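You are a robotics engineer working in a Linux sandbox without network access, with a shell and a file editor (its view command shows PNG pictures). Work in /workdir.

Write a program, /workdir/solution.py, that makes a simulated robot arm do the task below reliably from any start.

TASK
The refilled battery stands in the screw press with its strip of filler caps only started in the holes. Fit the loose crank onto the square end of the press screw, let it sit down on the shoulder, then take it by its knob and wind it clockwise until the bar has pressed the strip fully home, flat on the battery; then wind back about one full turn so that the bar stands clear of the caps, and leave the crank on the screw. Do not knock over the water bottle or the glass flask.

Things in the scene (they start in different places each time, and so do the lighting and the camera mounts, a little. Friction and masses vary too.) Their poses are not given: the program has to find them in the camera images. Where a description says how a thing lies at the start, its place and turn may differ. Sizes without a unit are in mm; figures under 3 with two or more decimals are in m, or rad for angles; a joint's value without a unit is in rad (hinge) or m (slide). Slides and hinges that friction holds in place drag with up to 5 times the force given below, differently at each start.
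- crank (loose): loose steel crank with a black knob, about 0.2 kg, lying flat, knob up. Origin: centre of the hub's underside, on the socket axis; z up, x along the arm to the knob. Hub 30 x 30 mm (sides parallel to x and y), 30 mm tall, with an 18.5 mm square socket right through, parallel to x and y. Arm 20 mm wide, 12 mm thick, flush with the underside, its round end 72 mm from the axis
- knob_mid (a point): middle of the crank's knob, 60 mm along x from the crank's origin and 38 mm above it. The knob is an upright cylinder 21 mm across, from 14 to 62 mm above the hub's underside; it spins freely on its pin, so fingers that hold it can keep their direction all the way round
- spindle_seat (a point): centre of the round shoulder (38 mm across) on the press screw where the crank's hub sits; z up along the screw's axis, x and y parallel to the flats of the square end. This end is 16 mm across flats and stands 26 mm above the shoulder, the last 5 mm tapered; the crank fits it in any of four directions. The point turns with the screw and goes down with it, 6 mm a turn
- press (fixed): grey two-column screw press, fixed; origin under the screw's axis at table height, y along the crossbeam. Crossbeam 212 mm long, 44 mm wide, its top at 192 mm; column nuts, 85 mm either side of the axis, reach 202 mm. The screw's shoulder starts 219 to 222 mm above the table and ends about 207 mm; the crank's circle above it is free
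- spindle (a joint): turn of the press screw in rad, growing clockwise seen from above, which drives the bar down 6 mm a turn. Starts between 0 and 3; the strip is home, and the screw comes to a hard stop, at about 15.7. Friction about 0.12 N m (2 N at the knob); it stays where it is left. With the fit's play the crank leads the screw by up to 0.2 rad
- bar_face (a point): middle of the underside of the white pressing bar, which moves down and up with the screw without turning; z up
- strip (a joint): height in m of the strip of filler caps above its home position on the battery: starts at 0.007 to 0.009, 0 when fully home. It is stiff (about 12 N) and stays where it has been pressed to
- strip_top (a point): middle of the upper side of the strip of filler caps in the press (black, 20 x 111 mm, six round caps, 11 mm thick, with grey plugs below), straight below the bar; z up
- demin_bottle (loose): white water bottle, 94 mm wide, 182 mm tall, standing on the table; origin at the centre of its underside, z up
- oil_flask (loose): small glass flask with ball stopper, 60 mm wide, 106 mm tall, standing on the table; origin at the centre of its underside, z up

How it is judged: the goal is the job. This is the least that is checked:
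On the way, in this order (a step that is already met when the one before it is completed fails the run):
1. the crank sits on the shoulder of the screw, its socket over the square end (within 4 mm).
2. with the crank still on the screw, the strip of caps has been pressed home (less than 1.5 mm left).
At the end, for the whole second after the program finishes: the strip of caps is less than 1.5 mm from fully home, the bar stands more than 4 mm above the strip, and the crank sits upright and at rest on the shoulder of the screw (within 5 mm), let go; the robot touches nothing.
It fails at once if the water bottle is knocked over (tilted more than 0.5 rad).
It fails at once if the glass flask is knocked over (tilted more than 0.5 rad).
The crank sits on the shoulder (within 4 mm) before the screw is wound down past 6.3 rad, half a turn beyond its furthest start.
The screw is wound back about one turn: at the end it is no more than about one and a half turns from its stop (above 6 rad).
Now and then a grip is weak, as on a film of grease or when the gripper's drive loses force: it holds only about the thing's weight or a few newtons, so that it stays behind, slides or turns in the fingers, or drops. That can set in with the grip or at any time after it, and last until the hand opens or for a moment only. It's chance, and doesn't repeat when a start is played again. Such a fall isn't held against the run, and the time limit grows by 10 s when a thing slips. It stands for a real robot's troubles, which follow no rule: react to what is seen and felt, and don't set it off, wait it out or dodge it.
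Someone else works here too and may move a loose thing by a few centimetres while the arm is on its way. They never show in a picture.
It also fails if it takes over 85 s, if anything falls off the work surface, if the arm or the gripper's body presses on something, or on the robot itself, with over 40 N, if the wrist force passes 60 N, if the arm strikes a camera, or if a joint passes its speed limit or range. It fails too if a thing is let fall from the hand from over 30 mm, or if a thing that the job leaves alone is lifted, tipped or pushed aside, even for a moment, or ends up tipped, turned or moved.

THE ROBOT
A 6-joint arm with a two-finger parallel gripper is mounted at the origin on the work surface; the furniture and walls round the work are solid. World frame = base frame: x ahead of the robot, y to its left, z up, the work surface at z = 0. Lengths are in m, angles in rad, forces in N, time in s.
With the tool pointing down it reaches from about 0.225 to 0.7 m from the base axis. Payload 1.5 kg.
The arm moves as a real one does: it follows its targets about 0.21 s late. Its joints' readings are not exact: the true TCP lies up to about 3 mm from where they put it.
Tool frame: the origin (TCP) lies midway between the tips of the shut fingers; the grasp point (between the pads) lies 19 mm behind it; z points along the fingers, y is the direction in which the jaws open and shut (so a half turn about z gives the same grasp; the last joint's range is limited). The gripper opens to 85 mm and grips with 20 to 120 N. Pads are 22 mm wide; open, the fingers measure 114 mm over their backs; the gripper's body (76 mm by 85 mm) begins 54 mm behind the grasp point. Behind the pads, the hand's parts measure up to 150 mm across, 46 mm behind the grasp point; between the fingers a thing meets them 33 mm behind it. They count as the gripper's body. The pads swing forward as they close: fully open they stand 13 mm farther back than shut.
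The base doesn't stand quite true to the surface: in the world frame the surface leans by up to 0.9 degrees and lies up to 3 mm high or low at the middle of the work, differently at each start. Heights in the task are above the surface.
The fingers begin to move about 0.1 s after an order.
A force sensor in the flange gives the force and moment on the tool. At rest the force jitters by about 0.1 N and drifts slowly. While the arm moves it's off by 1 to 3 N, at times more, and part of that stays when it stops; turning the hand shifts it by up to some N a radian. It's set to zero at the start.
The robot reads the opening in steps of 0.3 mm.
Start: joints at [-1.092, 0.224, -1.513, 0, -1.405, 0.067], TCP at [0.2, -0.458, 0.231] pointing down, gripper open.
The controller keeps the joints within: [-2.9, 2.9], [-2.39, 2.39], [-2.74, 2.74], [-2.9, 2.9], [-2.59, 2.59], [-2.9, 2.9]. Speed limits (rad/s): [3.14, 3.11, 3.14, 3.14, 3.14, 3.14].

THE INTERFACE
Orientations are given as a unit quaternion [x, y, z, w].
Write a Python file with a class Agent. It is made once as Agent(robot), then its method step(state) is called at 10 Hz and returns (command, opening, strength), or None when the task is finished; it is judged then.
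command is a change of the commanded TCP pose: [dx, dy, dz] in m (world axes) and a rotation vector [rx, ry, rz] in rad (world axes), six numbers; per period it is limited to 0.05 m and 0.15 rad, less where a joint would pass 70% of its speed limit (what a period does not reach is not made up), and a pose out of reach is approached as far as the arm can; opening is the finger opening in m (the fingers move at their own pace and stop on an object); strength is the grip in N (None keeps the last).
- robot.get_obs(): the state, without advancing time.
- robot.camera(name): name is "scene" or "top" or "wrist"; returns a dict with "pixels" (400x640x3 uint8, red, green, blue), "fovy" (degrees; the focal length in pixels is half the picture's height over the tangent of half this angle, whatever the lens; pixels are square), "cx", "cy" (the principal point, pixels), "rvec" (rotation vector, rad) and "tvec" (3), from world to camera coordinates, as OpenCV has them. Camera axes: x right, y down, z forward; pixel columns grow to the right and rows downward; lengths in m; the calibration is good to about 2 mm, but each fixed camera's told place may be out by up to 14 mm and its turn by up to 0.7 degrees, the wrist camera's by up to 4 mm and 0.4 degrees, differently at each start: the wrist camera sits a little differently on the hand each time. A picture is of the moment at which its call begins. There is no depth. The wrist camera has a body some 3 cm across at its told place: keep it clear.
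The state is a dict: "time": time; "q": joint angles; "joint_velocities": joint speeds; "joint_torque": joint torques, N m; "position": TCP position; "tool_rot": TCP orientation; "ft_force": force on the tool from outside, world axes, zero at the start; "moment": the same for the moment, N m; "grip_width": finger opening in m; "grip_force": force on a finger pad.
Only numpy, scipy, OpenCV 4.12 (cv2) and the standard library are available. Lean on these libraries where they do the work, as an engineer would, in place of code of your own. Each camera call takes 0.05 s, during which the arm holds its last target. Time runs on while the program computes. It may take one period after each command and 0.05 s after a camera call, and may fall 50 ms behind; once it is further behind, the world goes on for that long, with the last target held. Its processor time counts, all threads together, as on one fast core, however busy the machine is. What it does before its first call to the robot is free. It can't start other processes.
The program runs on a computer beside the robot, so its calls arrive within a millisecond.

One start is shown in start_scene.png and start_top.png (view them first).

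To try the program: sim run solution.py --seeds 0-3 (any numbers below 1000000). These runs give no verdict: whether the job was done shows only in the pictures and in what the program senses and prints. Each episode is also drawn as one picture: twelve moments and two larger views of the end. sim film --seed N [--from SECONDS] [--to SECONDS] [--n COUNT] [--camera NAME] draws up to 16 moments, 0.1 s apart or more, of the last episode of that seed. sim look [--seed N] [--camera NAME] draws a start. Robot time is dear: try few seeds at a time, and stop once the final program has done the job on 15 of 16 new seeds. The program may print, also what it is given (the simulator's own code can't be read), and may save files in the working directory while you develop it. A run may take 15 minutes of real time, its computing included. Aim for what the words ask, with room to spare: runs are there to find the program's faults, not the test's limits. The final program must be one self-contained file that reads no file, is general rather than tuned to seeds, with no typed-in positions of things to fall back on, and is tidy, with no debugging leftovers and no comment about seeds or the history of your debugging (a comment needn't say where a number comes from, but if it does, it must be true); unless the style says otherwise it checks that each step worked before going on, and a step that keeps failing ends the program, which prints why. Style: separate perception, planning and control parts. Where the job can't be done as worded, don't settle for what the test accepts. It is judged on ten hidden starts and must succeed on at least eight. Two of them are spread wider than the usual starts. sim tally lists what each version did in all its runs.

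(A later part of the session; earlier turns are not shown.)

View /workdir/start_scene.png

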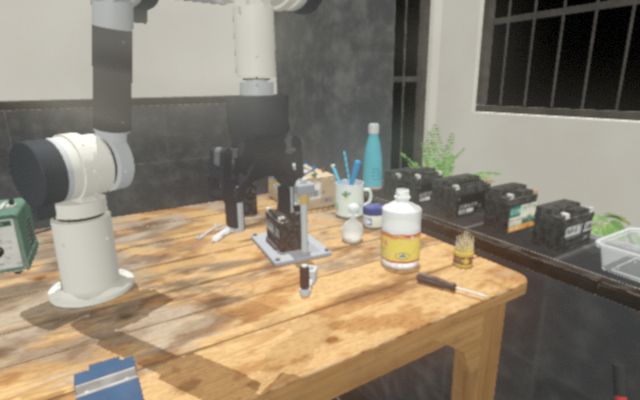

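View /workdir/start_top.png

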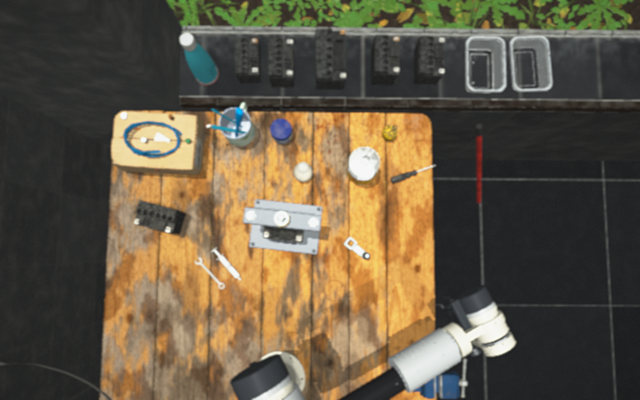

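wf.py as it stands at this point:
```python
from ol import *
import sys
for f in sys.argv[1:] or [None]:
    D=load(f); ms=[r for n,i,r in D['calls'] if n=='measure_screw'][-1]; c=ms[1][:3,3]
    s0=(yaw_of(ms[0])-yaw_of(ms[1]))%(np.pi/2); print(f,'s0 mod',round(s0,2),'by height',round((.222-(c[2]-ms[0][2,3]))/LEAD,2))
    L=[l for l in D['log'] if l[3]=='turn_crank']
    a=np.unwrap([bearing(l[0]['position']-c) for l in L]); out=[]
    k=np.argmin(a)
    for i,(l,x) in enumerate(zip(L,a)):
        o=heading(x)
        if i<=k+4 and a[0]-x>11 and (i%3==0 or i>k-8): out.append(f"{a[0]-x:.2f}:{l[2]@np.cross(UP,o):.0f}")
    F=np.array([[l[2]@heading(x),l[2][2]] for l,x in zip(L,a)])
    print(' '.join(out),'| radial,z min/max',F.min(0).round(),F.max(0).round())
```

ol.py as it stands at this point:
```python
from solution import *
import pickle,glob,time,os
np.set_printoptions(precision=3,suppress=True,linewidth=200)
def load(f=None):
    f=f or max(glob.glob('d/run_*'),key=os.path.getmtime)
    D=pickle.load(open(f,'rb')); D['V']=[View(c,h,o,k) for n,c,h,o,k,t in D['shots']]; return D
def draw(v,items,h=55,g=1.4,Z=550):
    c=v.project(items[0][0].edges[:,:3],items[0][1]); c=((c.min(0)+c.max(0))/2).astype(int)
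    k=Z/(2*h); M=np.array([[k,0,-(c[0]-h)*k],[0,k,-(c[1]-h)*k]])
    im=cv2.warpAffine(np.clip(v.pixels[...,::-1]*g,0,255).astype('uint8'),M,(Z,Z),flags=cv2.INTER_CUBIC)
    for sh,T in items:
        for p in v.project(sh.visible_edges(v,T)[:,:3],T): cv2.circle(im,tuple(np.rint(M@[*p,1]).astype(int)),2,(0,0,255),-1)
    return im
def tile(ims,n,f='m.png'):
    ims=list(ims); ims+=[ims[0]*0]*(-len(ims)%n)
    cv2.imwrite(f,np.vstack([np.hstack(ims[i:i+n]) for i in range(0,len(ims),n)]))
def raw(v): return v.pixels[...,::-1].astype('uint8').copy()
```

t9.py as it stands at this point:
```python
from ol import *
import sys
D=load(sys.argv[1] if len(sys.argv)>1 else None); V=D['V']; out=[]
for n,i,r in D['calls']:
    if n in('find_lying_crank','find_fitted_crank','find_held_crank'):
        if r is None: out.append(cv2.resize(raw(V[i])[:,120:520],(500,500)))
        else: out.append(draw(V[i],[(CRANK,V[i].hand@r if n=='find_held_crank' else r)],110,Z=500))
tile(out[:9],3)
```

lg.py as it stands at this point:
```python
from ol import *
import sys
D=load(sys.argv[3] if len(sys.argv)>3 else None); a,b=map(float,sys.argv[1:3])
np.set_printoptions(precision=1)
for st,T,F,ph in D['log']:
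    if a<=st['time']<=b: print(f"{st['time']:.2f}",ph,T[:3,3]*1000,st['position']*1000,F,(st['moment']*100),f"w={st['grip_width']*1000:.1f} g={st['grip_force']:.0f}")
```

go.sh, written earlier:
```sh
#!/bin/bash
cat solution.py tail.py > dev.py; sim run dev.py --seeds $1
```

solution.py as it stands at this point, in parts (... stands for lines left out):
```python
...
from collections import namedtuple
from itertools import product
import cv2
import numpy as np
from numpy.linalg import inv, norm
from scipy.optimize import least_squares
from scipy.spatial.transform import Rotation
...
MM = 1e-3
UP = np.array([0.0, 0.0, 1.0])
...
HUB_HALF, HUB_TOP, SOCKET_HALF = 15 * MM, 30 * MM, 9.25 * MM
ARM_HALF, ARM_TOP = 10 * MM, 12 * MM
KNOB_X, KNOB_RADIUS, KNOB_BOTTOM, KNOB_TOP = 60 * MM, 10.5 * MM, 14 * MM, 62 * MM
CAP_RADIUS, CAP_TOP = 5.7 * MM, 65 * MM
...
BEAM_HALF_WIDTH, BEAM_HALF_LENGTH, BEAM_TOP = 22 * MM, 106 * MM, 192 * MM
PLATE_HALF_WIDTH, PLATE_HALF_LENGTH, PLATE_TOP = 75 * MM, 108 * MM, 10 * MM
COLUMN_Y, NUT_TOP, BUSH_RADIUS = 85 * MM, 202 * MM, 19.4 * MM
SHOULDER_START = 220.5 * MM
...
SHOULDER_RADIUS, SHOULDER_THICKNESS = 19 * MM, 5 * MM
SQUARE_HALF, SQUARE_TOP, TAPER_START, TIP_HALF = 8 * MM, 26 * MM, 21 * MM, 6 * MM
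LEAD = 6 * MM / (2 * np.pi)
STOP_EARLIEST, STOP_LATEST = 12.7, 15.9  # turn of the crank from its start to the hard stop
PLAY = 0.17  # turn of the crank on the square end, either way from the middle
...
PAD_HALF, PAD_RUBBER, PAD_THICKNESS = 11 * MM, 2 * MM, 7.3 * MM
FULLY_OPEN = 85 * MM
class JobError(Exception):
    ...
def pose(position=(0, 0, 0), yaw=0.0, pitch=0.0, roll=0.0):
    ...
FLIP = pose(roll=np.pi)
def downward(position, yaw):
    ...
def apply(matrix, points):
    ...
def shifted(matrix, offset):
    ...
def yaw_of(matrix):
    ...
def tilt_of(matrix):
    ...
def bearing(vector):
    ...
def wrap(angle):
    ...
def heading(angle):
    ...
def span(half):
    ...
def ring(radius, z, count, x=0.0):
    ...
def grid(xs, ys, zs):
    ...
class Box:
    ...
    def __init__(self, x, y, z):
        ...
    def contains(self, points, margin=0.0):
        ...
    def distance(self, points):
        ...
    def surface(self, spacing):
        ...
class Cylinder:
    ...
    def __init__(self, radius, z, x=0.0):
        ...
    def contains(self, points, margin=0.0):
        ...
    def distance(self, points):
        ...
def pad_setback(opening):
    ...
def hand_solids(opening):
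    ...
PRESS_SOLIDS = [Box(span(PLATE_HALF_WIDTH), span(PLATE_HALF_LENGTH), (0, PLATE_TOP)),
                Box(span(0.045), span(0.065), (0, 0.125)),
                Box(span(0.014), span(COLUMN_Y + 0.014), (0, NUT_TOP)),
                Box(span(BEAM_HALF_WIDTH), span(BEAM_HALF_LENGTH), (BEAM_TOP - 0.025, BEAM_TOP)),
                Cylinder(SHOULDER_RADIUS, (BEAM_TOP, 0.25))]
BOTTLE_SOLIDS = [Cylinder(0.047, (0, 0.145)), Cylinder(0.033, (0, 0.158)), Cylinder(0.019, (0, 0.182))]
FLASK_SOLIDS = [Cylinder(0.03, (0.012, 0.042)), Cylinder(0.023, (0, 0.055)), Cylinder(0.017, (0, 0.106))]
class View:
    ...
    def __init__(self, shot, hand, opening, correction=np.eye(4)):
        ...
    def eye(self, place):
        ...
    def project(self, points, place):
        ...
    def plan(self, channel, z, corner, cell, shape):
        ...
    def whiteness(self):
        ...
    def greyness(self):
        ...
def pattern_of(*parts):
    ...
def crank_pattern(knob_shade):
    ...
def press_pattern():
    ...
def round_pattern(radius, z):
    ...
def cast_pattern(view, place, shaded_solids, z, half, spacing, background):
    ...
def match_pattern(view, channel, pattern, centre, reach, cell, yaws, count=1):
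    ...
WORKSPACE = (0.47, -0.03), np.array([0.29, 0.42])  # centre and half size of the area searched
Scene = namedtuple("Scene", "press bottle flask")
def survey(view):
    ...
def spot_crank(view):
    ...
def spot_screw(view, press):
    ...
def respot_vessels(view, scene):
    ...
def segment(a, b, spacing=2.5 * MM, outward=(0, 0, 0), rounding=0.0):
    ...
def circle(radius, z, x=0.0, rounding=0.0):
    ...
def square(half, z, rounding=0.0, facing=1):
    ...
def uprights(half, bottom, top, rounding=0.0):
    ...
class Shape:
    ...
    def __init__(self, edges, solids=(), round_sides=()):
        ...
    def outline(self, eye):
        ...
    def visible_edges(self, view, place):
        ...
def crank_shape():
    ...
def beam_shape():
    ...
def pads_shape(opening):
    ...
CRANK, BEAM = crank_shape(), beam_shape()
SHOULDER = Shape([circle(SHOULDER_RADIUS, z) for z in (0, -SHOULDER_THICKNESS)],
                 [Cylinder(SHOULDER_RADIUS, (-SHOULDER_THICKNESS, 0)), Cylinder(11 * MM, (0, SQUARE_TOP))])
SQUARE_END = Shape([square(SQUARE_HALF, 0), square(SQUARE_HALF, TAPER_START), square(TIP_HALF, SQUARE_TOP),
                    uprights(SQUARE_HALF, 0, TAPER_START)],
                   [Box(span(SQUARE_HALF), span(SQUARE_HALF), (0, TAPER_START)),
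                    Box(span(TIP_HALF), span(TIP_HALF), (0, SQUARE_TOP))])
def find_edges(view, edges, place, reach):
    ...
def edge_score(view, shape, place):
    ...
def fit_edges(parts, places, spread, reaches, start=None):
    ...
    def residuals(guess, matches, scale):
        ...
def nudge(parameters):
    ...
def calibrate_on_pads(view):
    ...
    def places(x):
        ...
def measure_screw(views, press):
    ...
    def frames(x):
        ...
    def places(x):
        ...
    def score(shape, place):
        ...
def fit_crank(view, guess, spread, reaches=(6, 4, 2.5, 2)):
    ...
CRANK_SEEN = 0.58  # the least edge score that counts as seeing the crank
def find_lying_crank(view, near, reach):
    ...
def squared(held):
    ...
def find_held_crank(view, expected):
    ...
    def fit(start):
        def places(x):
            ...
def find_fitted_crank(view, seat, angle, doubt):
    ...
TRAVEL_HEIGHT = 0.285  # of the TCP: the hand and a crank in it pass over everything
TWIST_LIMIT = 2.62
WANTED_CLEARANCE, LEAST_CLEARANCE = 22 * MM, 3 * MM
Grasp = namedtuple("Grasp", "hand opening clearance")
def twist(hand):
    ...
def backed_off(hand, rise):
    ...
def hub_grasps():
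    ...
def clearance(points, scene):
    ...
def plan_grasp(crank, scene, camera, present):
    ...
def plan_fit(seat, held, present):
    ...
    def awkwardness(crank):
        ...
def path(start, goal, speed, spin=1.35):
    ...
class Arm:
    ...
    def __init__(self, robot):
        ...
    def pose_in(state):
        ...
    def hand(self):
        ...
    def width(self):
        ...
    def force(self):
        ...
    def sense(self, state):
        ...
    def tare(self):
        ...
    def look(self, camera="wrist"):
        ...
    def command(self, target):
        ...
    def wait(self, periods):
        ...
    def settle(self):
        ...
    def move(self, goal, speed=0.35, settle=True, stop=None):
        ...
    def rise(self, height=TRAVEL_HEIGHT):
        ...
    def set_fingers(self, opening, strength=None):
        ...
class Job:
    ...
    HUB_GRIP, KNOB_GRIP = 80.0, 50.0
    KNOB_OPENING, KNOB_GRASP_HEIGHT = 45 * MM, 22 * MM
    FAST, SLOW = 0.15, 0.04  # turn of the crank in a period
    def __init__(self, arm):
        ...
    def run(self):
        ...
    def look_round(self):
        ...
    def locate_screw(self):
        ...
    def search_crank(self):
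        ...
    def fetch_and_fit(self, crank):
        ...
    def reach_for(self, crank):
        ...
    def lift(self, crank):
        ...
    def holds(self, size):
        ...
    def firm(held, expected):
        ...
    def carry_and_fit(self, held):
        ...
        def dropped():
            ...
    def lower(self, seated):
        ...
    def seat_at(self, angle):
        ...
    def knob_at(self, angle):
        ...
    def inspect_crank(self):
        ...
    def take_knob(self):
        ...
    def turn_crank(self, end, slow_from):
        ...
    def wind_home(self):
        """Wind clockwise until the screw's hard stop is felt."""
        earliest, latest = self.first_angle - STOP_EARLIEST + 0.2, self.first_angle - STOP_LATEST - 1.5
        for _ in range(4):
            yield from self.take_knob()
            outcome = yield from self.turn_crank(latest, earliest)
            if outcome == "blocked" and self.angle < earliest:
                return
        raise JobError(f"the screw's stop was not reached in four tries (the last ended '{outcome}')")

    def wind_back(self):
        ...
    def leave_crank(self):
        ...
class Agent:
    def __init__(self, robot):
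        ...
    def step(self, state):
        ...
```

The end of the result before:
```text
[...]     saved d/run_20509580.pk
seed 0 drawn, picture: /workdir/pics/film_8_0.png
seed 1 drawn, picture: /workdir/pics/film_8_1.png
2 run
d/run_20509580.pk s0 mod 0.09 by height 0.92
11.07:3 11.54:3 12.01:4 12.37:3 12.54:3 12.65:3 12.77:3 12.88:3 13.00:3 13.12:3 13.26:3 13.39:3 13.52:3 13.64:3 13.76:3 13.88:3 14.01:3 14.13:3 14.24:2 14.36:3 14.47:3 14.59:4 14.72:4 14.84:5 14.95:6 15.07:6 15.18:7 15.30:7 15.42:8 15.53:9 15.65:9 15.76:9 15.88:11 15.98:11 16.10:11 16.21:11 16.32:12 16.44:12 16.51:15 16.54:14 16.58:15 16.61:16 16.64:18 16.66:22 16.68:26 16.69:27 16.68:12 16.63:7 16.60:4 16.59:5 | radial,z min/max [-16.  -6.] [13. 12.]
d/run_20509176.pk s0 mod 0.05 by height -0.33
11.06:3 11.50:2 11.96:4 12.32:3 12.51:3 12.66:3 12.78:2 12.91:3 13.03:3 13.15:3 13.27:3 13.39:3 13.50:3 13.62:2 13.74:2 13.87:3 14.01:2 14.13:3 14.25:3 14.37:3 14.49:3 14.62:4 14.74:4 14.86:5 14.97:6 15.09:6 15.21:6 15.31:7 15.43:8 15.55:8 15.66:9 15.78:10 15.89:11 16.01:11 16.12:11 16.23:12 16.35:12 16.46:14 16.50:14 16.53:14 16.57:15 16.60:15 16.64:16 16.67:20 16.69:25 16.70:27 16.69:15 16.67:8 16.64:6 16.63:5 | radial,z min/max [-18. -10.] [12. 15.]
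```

```bash
cd /workdir; sed -i 's/STOP_LATEST - 1.5/STOP_LATEST - 2.8/' solution.py; ./go.sh 2-5 | grep -v "spot_\|calibrate"; python3 wf.py $(ls -t d/run_* | head -4)
```

```text
seed 2: ran (63.71 s, 1.41 s of it while the program computed)
  peaks (forces smoothed over 0.04 s; joint_speed as a share of its limit): {'wrist_N': 27.07, 'joint_speed': 0.5}; upsets: ['crank was moved 19 mm at 8.8 s']
  printed:
    4.7 measure_screw ([593.33 17.05 -3.46 -0.24  0.   0. ], [593.33 17.05 219.   0.5  0.   0. ], True) sc=0.79 sq 0.77 med 0.50 cpu=0.20
    4.7 plan_grasp ([ 526.5 -138.6  17.   -1.57  0.14  -0. ], 0.038, 0.033)   cpu=0.02
    6.6 find_lying_crank [ 512.21 -148.11  -6.33  0.01  0.02  0.01] sc=0.84  cpu=0.09
    6.6 plan_grasp ([ 517.8 -148.13  1.64  0.01  -0.12  0.01], 0.044, 0.019)   cpu=0.01
    9.6 find_lying_crank [ 532.04 -155.67  -4.39  0.01  0.01  -0. ] sc=0.84  cpu=0.08
    9.6 plan_grasp ([ 538.9 -155.63  3.92  0.01  -0.27  -0. ], 0.044, 0.026)   cpu=0.01
    12.4 find_lying_crank [ 532.01 -155.78  -4.67  -0.   0.01  -0.01] sc=0.90  cpu=0.08
    12.4 plan_grasp ([ 538.9 -155.68  3.62  0.   -0.27  -0.01], 0.044, 0.024)   cpu=0.01
    15.3 find_held_crank [12.05 0.  7.65 0.  1.1  3.14] sc=0.59  cpu=0.66
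    14.1 - 16.9 JOB lift None  w=29.8
    17.3 plan_grasp ([ 538.9 -155.68  3.62  0.   -0.27  -0.01], 0.044, 0.024)   cpu=0.01
    19.2 find_lying_crank [ 530.71 -160.12  -4.42  -0.02  0.01  -0.01] sc=0.91  cpu=0.09
    19.2 plan_grasp ([ 537.53 -160.14  3.92  -0.01  -0.27  -0.01], 0.044, 0.029)   cpu=0.01
    21.2 find_lying_crank [ 530.58 -157.99  -4.91  -0.02  0.01  -0.01] sc=0.90  cpu=0.09
    21.2 plan_grasp ([ 537.46 -158.04  3.38  -0.02  -0.27  -0.01], 0.044, 0.027)   cpu=0.01
    24.2 find_held_crank [-6.63 -0.  7.28 0.  -0.3 -0. ] sc=0.86  cpu=0.04
    23.0 - 24.2 JOB lift [-6.63 -0.  7.28 0.  -0.3 -0. ]  w=28.5
    26.6 find_held_crank [-6.65 -0.  7.37 0.  -0.3 -0. ] sc=0.84  cpu=0.04
    26.6 - 29.7 JOB lower True  w=28.5
    31.4 find_fitted_crank [593.06 15.88 219.08  0.49  0.01 -0. ] sc=0.80 rel [-0.27 -1.17  0.07] cpu=0.17
    33.1 - 55.1 JOB turn_crank blocked turned 17.40 drag 2.9 w=19.8
    55.1 - 60.3 JOB turn_crank done turned 10.78 drag 3.3 w=19.8
    61.5 find_fitted_crank [593.9  17.02 208.79  2.2  0.01  0. ] sc=0.84 rel [ 0.58 -0.03  0.08] cpu=0.16
    saved d/run_20608209.pk
seed 3: ran (49.21 s, 1.21 s of it while the program computed)
  peaks (forces smoothed over 0.04 s; joint_speed as a share of its limit): {'wrist_N': 29.93, 'joint_speed': 0.4}; upsets: ['crank was moved 25 mm at 1.2 s']
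  printed:
    4.8 measure_screw ([589.98 75.9  -6.61  0.05  0.   0. ], [589.98 75.9 216.13 -0.55  0.   0. ], True) sc=0.75 sq 0.69 med 0.33 cpu=0.22
    4.8 plan_grasp ([ 405.5 -213.46  8.   -2.09  0.   0. ], 0.044, 0.126)   cpu=0.00
    7.2 find_lying_crank [ 393.87 -177.62  -7.37  -2.09  0.01  0. ] sc=0.81  cpu=0.09
    7.2 plan_grasp ([ 391.8 -181.18  0.57  -2.09  0.01  0. ], 0.044, 0.121)   cpu=0.00
    8.9 find_lying_crank [ 395.05 -176.57  -7.81  -2.09  0.02  0.01] sc=0.83  cpu=0.09
    8.9 plan_grasp ([ 392.9 -180.13  0.11  -2.09  0.02  0.01], 0.044, 0.122)   cpu=0.00
    11.8 find_held_crank [-6.14 0.  10.46 -0.  -0.08 -0. ] sc=0.56  cpu=0.69
    10.7 - 11.8 JOB lift [-6.14 0.  10.46 -0.  -0.08 -0. ]  w=28.5
    15.3 find_held_crank [-7.53 0.  11.79 -0.  -0.09 -0. ] sc=0.74  cpu=0.05
    15.3 - 18.5 JOB lower True  w=28.5
    20.2 find_fitted_crank [590.46 76.48 216.2  -0.59  0.02  0. ] sc=0.75 rel [0.49 0.58 0.07] cpu=0.19
    22.0 - 40.8 JOB turn_crank blocked turned 16.13 drag 3.1 w=19.8
    40.8 - 46.0 JOB turn_crank done turned 9.54 drag 3.1 w=19.8
    47.2 find_fitted_crank [589.53 76.33 205.89  2.45 -0.02 -0. ] sc=0.77 rel [-0.44  0.43 -1.13] cpu=0.16
    saved d/run_20608089.pk
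seed 4: ran (46.87 s, 0.67 s of it while the program computed)
  peaks (forces smoothed over 0.04 s; joint_speed as a share of its limit): {'wrist_N': 27.88, 'joint_speed': 0.4}
  printed:
    4.7 measure_screw ([502.12 127.42 -2.39 -0.25  0.   0. ], [502.12 127.42 217.89  0.28  0.   0. ], True) sc=0.90 sq 0.76 med 0.51 cpu=0.19
    4.7 plan_grasp ([ 578.53 -188.02  8.   0.13  0.   -0. ], 0.044, 0.036)   cpu=0.00
    6.8 find_lying_crank [ 593.45 -196.45  -4.36  -3.01  -0.   0.01] sc=0.90  cpu=0.09
    6.8 plan_grasp ([ 590.86 -196.69  3.74  0.13  -0.14  -0.01], 0.044, 0.025)   cpu=0.01
    8.7 find_lying_crank [ 593.93 -195.02  -2.14  -3.01  -0.01  0.01] sc=0.83  cpu=0.08
    8.7 plan_grasp ([ 591.45 -195.23  5.99  0.13  -0.13  -0.02], 0.044, 0.023)   cpu=0.01
    11.7 find_held_crank [ 1.45 0.  7.77 3.14 0.16 -0. ] sc=0.87  cpu=0.03
    10.5 - 11.7 JOB lift [ 1.45 0.  7.77 3.14 0.16 -0. ]  w=28.5
    14.4 find_held_crank [ 1.51 -0.  7.93 3.14 0.16 0. ] sc=0.84  cpu=0.05
    14.4 - 17.4 JOB lower True  w=28.5
    18.9 find_fitted_crank [502.03 127.07 216.45 -2.86 -0.03  0.02] sc=0.81 rel [-0.09 -0.35 -1.43] cpu=0.19
    20.6 - 38.4 JOB turn_crank blocked turned 15.65 drag 2.9 w=19.8
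    38.4 - 43.6 JOB turn_crank done turned 9.03 drag 3.4 w=19.8
    44.8 find_fitted_crank [501.76 126.78 209.31  0.65  0.03 -0. ] sc=0.84 rel [-0.36 -0.64  0.05] cpu=0.17
    saved d/run_20608206.pk
seed 5: ran (53.71 s, 1.31 s of it while the program computed)
  peaks (forces smoothed over 0.04 s; joint_speed as a share of its limit): {'wrist_N': 28.08, 'joint_speed': 0.4}
  printed:
    4.8 measure_screw ([482.81 124.12 -4.57 -0.12  0.   0. ], [482.81 124.12 219.43 -0.26  0.   0. ], True) sc=0.90 sq 0.89 med 0.43 cpu=0.20
    4.8 plan_grasp ([ 455.67 -242.44  8.   -0.65  -0.   -0. ], 0.044, 0.072)   cpu=0.01
    7.0 find_lying_crank [ 449.63 -241.81 -12.27  -0.62  0.03  -0.01] sc=0.91  cpu=0.09
    7.0 plan_grasp ([ 453.09 -244.21  -4.39  -0.62  0.03  -0.01], 0.044, 0.070)   cpu=0.01
    8.7 find_lying_crank [ 451.62 -240.69  -6.23  -0.65  0.02  0.02] sc=0.67  cpu=0.11
    8.7 plan_grasp ([ 454.87 -243.3   1.68  -0.65  0.02  0.02], 0.044, 0.071)   cpu=0.00
    11.6 find_held_crank [-4.6  0.  9.33 0.  0.  -0. ] sc=0.74  cpu=0.04
    10.4 - 11.6 JOB lift [-4.6  0.  9.33 0.  0.  -0. ]  w=28.8
    14.5 find_held_crank [-5.14 0.  9.29 0.  -0.02 -0. ] sc=0.53  cpu=0.70
    14.5 - 17.9 JOB lower True  w=28.8
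    19.5 find_fitted_crank [481.33 124.02 219.32 -0.26  0.02  0. ] sc=0.81 rel [-1.48 -0.1  -0.11] cpu=0.20
    21.3 - 45.3 JOB turn_crank blocked turned 18.12 drag 3.2 w=19.8
    45.3 - 50.5 JOB turn_crank done turned 11.51 drag 3.2 w=19.8
    51.7 find_fitted_crank [482.51 123.57 207.42  0.76  0.01  0.01] sc=0.80 rel [-0.3  -0.55 -1.02] cpu=0.16
    saved d/run_20608294.pk
seed 2 drawn, picture: /workdir/pics/film_12_2.png
seed 3 drawn, picture: /workdir/pics/film_12_3.png
seed 4 drawn, picture: /workdir/pics/film_12_4.png
seed 5 drawn, picture: /workdir/pics/film_12_5.png
4 run
d/run_20608209.pk s0 mod 0.83 by height -0.48
11.11:2 11.54:3 11.97:1 12.32:3 12.50:2 12.62:2 12.79:3 12.93:2 13.06:3 13.18:3 13.29:3 13.43:3 13.55:3 13.67:3 13.79:3 13.91:3 14.03:3 14.15:3 14.27:3 14.39:3 14.51:4 14.63:3 14.75:3 14.87:3 14.98:3 15.09:3 15.21:3 15.34:4 15.46:4 15.58:5 15.70:6 15.81:7 15.93:6 16.04:7 16.15:7 16.26:8 16.36:9 16.47:9 16.59:10 16.70:10 16.82:11 16.93:11 17.04:11 17.16:12 17.27:13 17.31:14 17.34:14 17.38:14 17.42:16 17.44:18 17.46:23 17.48:26 17.47:11 17.42:5 17.39:3 17.38:2 | radial,z min/max [-15.  -6.] [6. 9.]
d/run_20608294.pk s0 mod 0.14 by height -2.1
11.07:2 11.52:4 12.00:4 12.36:3 12.55:4 12.67:4 12.79:3 12.90:3 13.02:3 13.14:2 13.25:3 13.37:3 13.49:3 13.61:3 13.73:4 13.84:2 13.96:3 14.08:3 14.21:3 14.34:3 14.46:2 14.58:2 14.71:3 14.84:2 14.97:2 15.09:3 15.21:2 15.33:2 15.44:3 15.56:2 15.69:2 15.81:3 15.93:4 16.06:3 16.18:4 16.29:5 16.41:5 16.52:5 16.63:7 16.74:7 16.85:7 16.97:8 17.09:8 17.20:9 17.31:10 17.42:11 17.54:11 17.65:12 17.76:13 17.87:13 17.98:14 18.04:14 18.08:15 18.11:16 18.14:16 18.16:21 18.18:23 18.20:26 18.21:28 18.19:12 18.15:7 18.12:5 18.11:4 | radial,z min/max [-15.  -8.] [ 9. 16.]
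d/run_20608089.pk s0 mod 0.6 by height -0.77
11.05:4 11.50:4 12.00:3 12.37:3 12.54:3 12.66:3 12.78:3 12.89:3 13.01:3 13.13:2 13.25:3 13.37:3 13.49:2 13.61:2 13.72:2 13.83:3 13.95:4 14.06:4 14.17:4 14.29:5 14.40:6 14.51:6 14.62:6 14.73:7 14.85:8 14.96:8 15.08:9 15.18:9 15.30:11 15.41:11 15.53:11 15.65:12 15.76:12 15.88:13 15.92:14 15.95:15 15.99:16 16.03:16 16.06:18 16.08:23 16.10:28 16.12:29 16.11:15 16.07:8 16.04:6 16.03:5 | radial,z min/max [-15.  -8.] [ 9. 12.]
d/run_20608206.pk s0 mod 1.04 by height 1.8
11.12:3 11.54:3 11.98:3 12.35:4 12.54:2 12.67:3 12.79:2 12.90:2 13.03:3 13.15:3 13.27:3 13.38:3 13.50:4 13.62:4 13.73:5 13.85:6 13.96:6 14.07:7 14.18:7 14.30:7 14.41:9 14.52:9 14.64:9 14.75:9 14.86:10 14.98:11 15.09:11 15.20:12 15.31:13 15.43:13 15.53:15 15.57:15 15.60:16 15.64:16 15.67:19 15.68:22 15.70:25 15.71:27 15.69:10 15.65:5 15.62:3 15.62:3 | radial,z min/max [-13.  -7.] [12. 19.]
```

```bash
cd /workdir; cat > t9.py <<'E'
from ol import *
import sys
out=[]
for a in sys.argv[1:]:
  f,_,sel=a.partition(':'); D=load(f'd/run_{f}.pk'); V=D['V']; o=[]
  for n,i,r in D['calls']:
    if n in('find_lying_crank','find_fitted_crank','find_held_crank'):
        if r is None: o.append(cv2.resize(raw(V[i])[:,120:520],(520,520)))
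        else: o.append(draw(V[i],[(CRANK,V[i].hand@r if n=='find_held_crank' else r)],115,Z=520,g=1.2))
  out+=[o[int(k)] for k in sel.split(',')] if sel else o
tile(out[:12],3)
E
python3 t9.py 20608209:2,3,6 20608089:1,2,3 20608294:1,2,3; python3 lg.py 14 17 d/run_20608209.pk
```

View /workdir/m.png

```text
14.01  [ 538.9 -155.7    3.6] [ 538.5 -156.1    4.8] [-0.8 -0.3 -0.7] [-0.2 17.8 -1.1] w=44.1 g=0
14.11 lift [ 538.9 -155.7    3.6] [ 538.8 -156.1    4.5] [-0.1  0.1 -0.4] [-0.6 17.1 -0.8] w=44.1 g=0
14.21 lift [ 538.9 -155.7    3.6] [ 539.  -156.     4.4] [-0.3  0.  -0.4] [-1.2 18.2 -0.8] w=44.1 g=0
14.31 lift [ 538.9 -155.7    3.6] [ 539.  -155.9    4.4] [-0.1  1.2 -0. ] [ 1.2 17.   1.5] w=30.9 g=1
14.41 lift [ 538.9 -155.7    3.6] [ 539.7 -156.2    4.8] [-0.3 -0.3 -0.5] [ 0.1 24.6 -0.5] w=28.5 g=81
14.51 lift [ 538.  -155.6    6.9] [ 539.8 -156.1    4.8] [-1.1 -3.   0. ] [-61.3  31.9 -37.1] w=28.5 g=81
14.61 lift [ 536.2 -155.5   13.6] [ 539.7 -156.1    4.8] [-0.1  0.2 -1.8] [ 0.8 26.5  0.7] w=29.8 g=17
14.71 lift [ 534.4 -155.5   20.3] [ 539.7 -156.1    4.8] [ 0.1  0.2 -1.1] [ 1.5 19.2 -0.2] w=29.8 g=9
14.81 lift [ 533.5 -155.4   23.6] [ 539.7 -156.1    6.8] [-0.6 -0.5 -2.2] [-5.1 20.9 -3.3] w=29.8 g=9
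14.91 lift [ 533.5 -155.4   23.6] [ 539.4 -155.7   14. ] [-0.5 -0.2 -1.5] [-3.7 16.2 -3.4] w=29.8 g=7
15.01 lift [ 533.5 -155.4   23.6] [ 537.7 -155.    20.2] [-0.7 -0.2 -0.8] [-4.9 15.7 -4.2] w=29.8 g=7
15.11 lift [ 533.5 -155.4   23.6] [ 536.1 -154.4   23.3] [-1.1  0.3 -1.5] [-0.7 17.1 -3.9] w=29.5 g=9
15.21 lift [ 533.5 -155.4   23.6] [ 535.1 -154.3   24. ] [-0.3  0.3 -1.7] [ 2.1 16.3 -1.1] w=29.5 g=9
15.31 lift [ 533.8 -155.4   22.4] [ 534.5 -154.3   24. ] [ 0.2  0.2 -1.4] [ 2.1 15.8  0.1] w=29.5 g=9
16.03 lift [ 534.4 -155.5   20. ] [ 533.5 -155.7   24.2] [-0.3  0.9 -1. ] [ 4.7 20.6  0. ] w=29.5 g=9
16.13 lift [ 535.4 -155.5   16.4] [ 533.5 -155.7   24.2] [-0.2  0.8 -1. ] [ 3.5 21.4  1.1] w=29.5 g=9
16.23 lift [ 536.4 -155.6   12.8] [ 533.5 -155.7   24.2] [-0.2  0.9 -0.9] [ 2.8 20.8  0.8] w=29.5 g=9
16.33 lift [ 537.4 -155.6    9.2] [ 533.5 -155.8   22.5] [-0.3  1.5  1.4] [13.1 13.2  3.9] w=29.5 g=11
16.43 lift [ 538.  -155.6    6.8] [ 533.6 -156.    17.8] [-0.3  1.3  1.2] [16.8 11.6  4.5] w=29.5 g=14
16.53 lift [ 538.4 -155.7    5.6] [ 533.2 -156.    12.4] [-0.7  0.3  0.5] [17.1 16.9  4. ] w=29.8 g=10
16.63 lift [ 538.4 -155.7    5.6] [ 534.5 -156.5    9.1] [-1.5  0.8  0.7] [12.8 20.6  2.5] w=29.8 g=9
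16.73 lift [ 538.4 -155.7    5.6] [ 536.1 -157.1    7.3] [-1.  -0.2  0.5] [12.1 20.4  2.3] w=29.8 g=9
16.83 lift [ 538.4 -155.7    5.6] [ 537.  -157.1    6.4] [-1.2 -0.5  0.5] [ 2.  21.8 -0.2] w=29.8 g=9
16.93  [ 538.4 -155.7    5.6] [ 537.4 -157.1    6.2] [-1.7 -0.7  0.7] [ 1.6 24.2 -1.2] w=29.8 g=9
```

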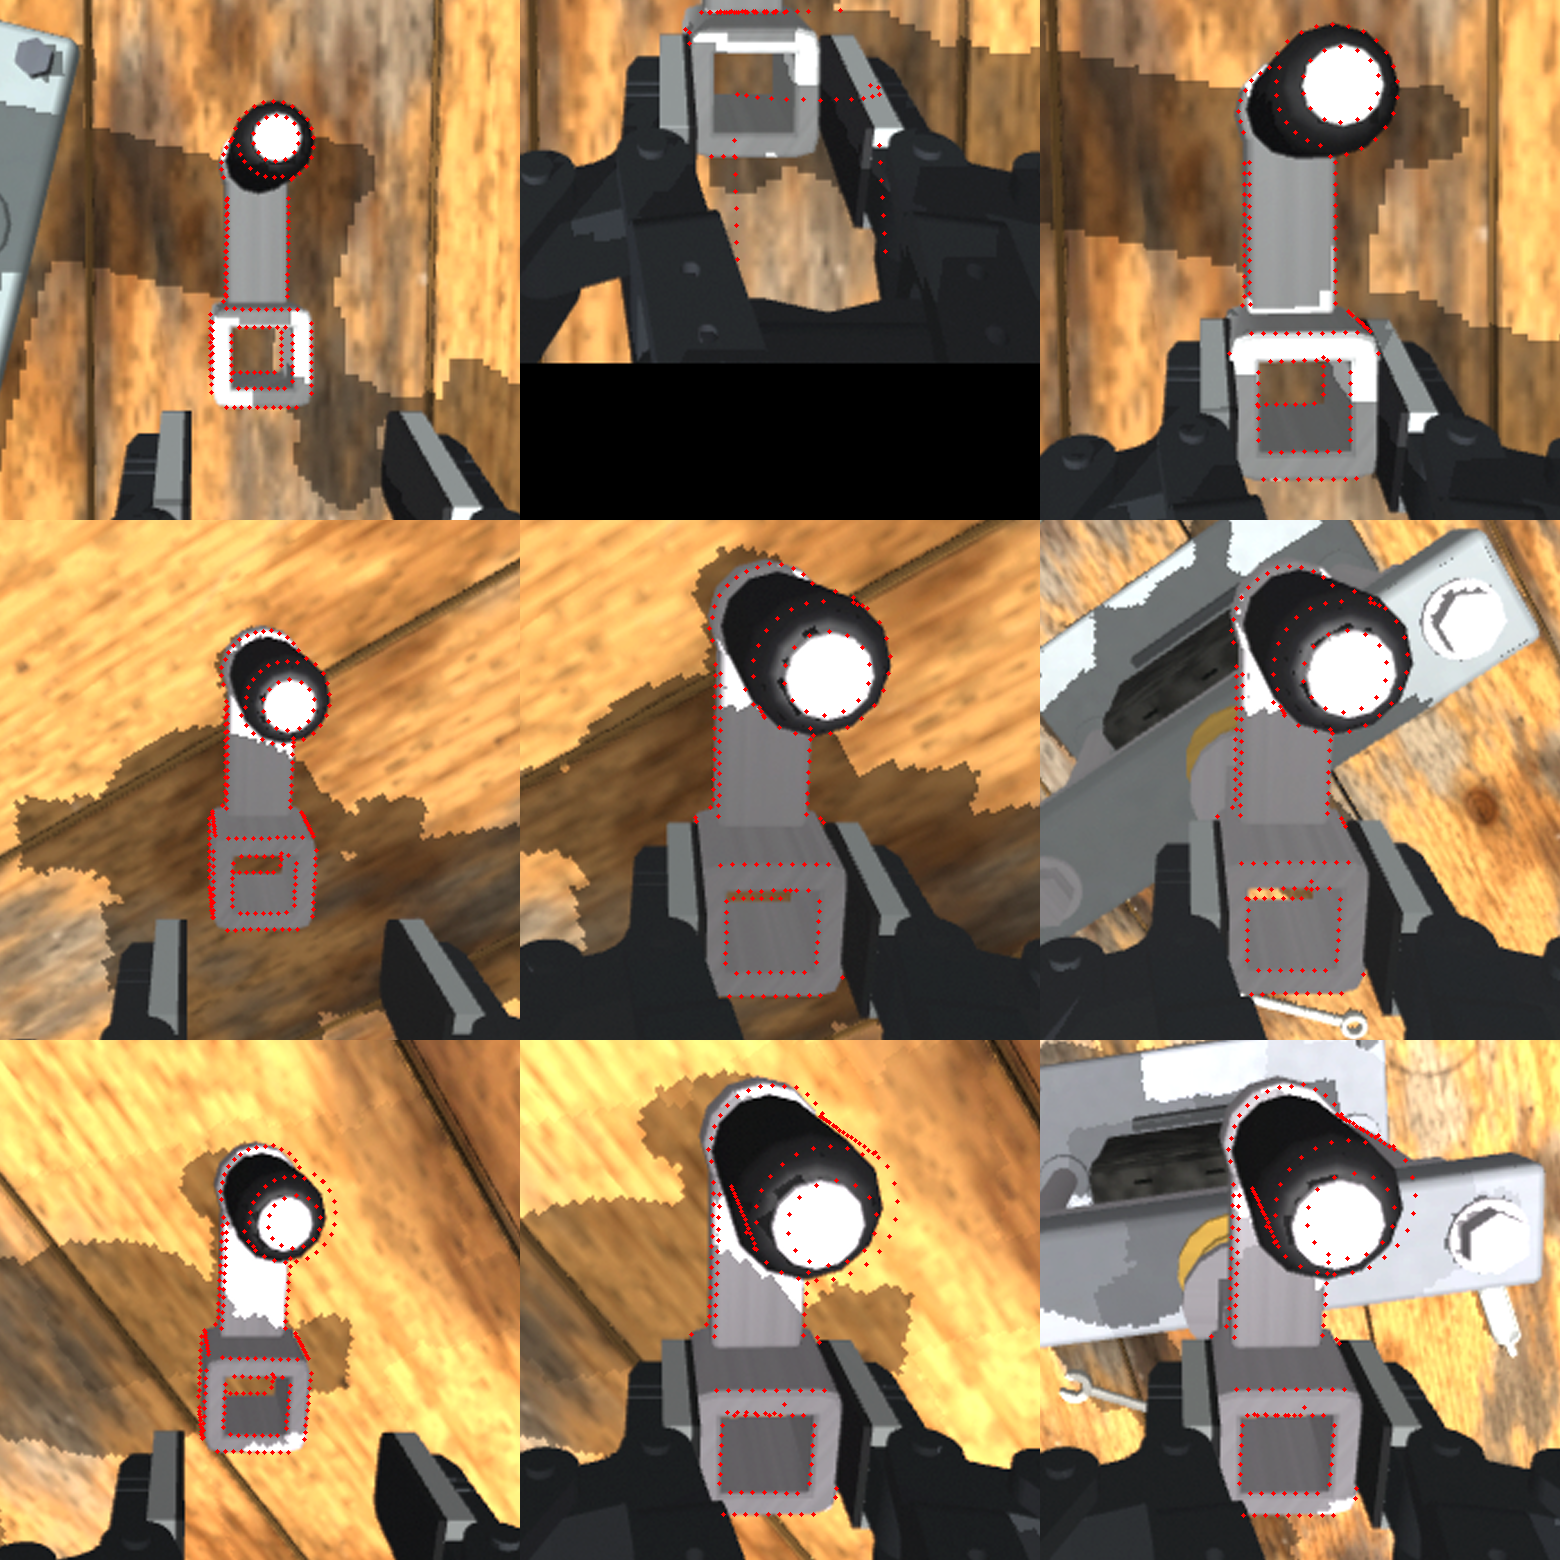

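```bash
cd /workdir; cat > t13.py <<'E'
from ol import *
import solution as S
np.set_printoptions(precision=1)
out=[]
for f in '20509176 20509580 20608209 20608089 20608206 20608294'.split():
    D=load(f'd/run_{f}.pk'); sh=[(c,h,o) for n,c,h,o,k,t in D['shots']]
    v=View(*sh[0]); pads=pads_shape(v.opening); k=calibrate_on_pads(v); out.append(draw(View(*sh[0],k),[(pads,v.hand)],150,Z=750)[200:560])
    see=lambda v,c: inv(v.from_world)@c@v.from_world
    def rp(n,k):
        w=View(*sh[0],k); print(f,n,(w.eye(w.hand)-v.eye(v.hand))*1e3,Rotation.from_matrix(k[:3,:3]).as_rotvec()*1e3,round(edge_score(w,pads,w.hand),2),'tcp+20',apply(inv(v.from_world@v.hand)@k@v.from_world@v.hand,(0,0,.02))*1e3)
    rp('pads ',k)
    x0=np.r_[k[:3,3],0,0,0]
    x=fit_edges([(v,pads)],lambda x:[see(v,nudge(x))@v.hand],[.003]*3+[.0004]*3,[4,3,2,2],x0); rp('tight',nudge(x))
    # bundle: pads + press + held crank constrained to the jaws
    B,se,_=[r for n,i,r in D['calls'] if n=='measure_screw'][-1]; pv=[View(*a,k) for a in sh[2:4]]; v0=View(*sh[0],k)
    i,H=[(i,r) for n,i,r in D['calls'] if n=='find_held_crank'][-1]; hv=View(*sh[i],k)
    parts=[(v0,pads)]+[(w,s) for s in (BEAM,SHOULDER,SQUARE_END) for w in pv]+[(hv,CRANK)]
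    def pl(x):
        c=nudge(x[:6]); b=pose(x[6:9])@B@pose(yaw=x[9]); s=pose(x[6:9]+UP*x[10])@se
        return [see(v0,c)@v0.hand]+[see(w,c)@T for T in (b,s,s) for w in pv]+[see(hv,c)@hv.hand@pose((x[11],0,x[12]),pitch=x[13])@H]
    x=fit_edges(parts,pl,[.003]*3+[.004]*3+[.003]*3+[.02,.002,.003,.003,.05],[7,5,3,2,2]); rp('bundl',nudge(x[:6])@k); print('     ',x[6:]*1e3,round(edge_score(hv,CRANK,pl(x)[-1]),2))
tile(out,2)
E
python3 t13.py
```

View /workdir/m.png

```text
20509176 pads  [ 1.4 -2.2  2.3] [-1.  -3.8 -5. ] 0.9 tcp+20 [-1.5  1.7 17.7]
20509176 tight [ 1.4 -2.   3. ] [-0.  -0.3 -0.4] 0.86 tcp+20 [-1.4  2.  17. ]
20509176 bundl [ 1.7 -2.6  2.7] [ 1.6 -7.2 -5.7] 0.9 tcp+20 [-1.4  1.5 17.6]
      [  0.1  -0.2   0.7   0.5  -0.1  -1.1   1.2 -11.7] 0.78
20509580 pads  [0.8 2.1 2.2] [-0.7 -0.2 -0.8] 0.88 tcp+20 [-0.9 -2.1 17.8]
20509580 tight [0.8 2.1 2.2] [-0.  -0.  -0.1] 0.88 tcp+20 [-0.9 -2.1 17.8]
20509580 bundl [0.8 1.9 2.2] [-0.4 -2.  -1.2] 0.88 tcp+20 [-0.9 -2.2 17.8]
      [ 0.1 -0.2  0.3 -0.3 -0.2 -0.6  0.9 -0.8] 0.83
20608209 pads  [ 2.5 -0.9 -0.4] [-1.9 -0.8 -4.3] 0.9 tcp+20 [-2.8  0.9 20.3]
20608209 tight [ 2.5 -1.   0.6] [-0.1  0.   0.2] 0.89 tcp+20 [-2.6  1.  19.4]
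20608209 bundl [ 2.7 -0.9  0.1] [ 0.3 -0.3 -3.1] 0.89 tcp+20 [-2.6  0.9 20. ]
      [-0.1  0.1 -0.2  1.7  0.2 -0.2  0.4 -3.2] 0.79
20608089 pads  [-1.  -0.8  2.5] [-1.5 -2.3 -5.3] 0.9 tcp+20 [ 0.8  0.5 17.5]
20608089 tight [-1.  -0.8  3.3] [-0.  -0.1 -0.2] 0.87 tcp+20 [ 1.   0.8 16.7]
20608089 bundl [-0.6 -1.   3. ] [ 2.3 -3.4 -4.6] 0.9 tcp+20 [ 1.   0.5 17.3]
      [-0.2 -0.1  0.6  1.  -0.2  0.9 -1.   8.1] 0.77
20608206 pads  [-1.3 -0.7 -2.3] [-1.7 -2.1 -6.2] 0.9 tcp+20 [ 1.2  0.4 22.2]
20608206 tight [-1.4 -0.7 -1.6] [-0.  -0.2 -0.8] 0.87 tcp+20 [ 1.4  0.7 21.6]
20608206 bundl [-1.2  0.1 -2.4] [-1.1  2.1 -7.8] 0.89 tcp+20 [ 1.2  0.5 22.3]
      [-0.2  0.2 -0.7 -2.1  0.6 -0.4  0.7 -1.4] 0.81
20608294 pads  [-3.4 -1.7 -0.3] [-0.1 -0.3  3.6] 0.9 tcp+20 [ 3.3  1.6 20.2]
20608294 tight [-3.2 -1.5 -0.5] [-0.   0.1  0.7] 0.88 tcp+20 [ 3.2  1.5 20.5]
20608294 bundl [-3.4 -1.9 -0.4] [-0.8 -1.1  3.6] 0.9 tcp+20 [ 3.2  1.6 20.3]
      [  0.   -0.    0.    0.7  -0.   -0.7   0.9 -10.6] 0.63
```

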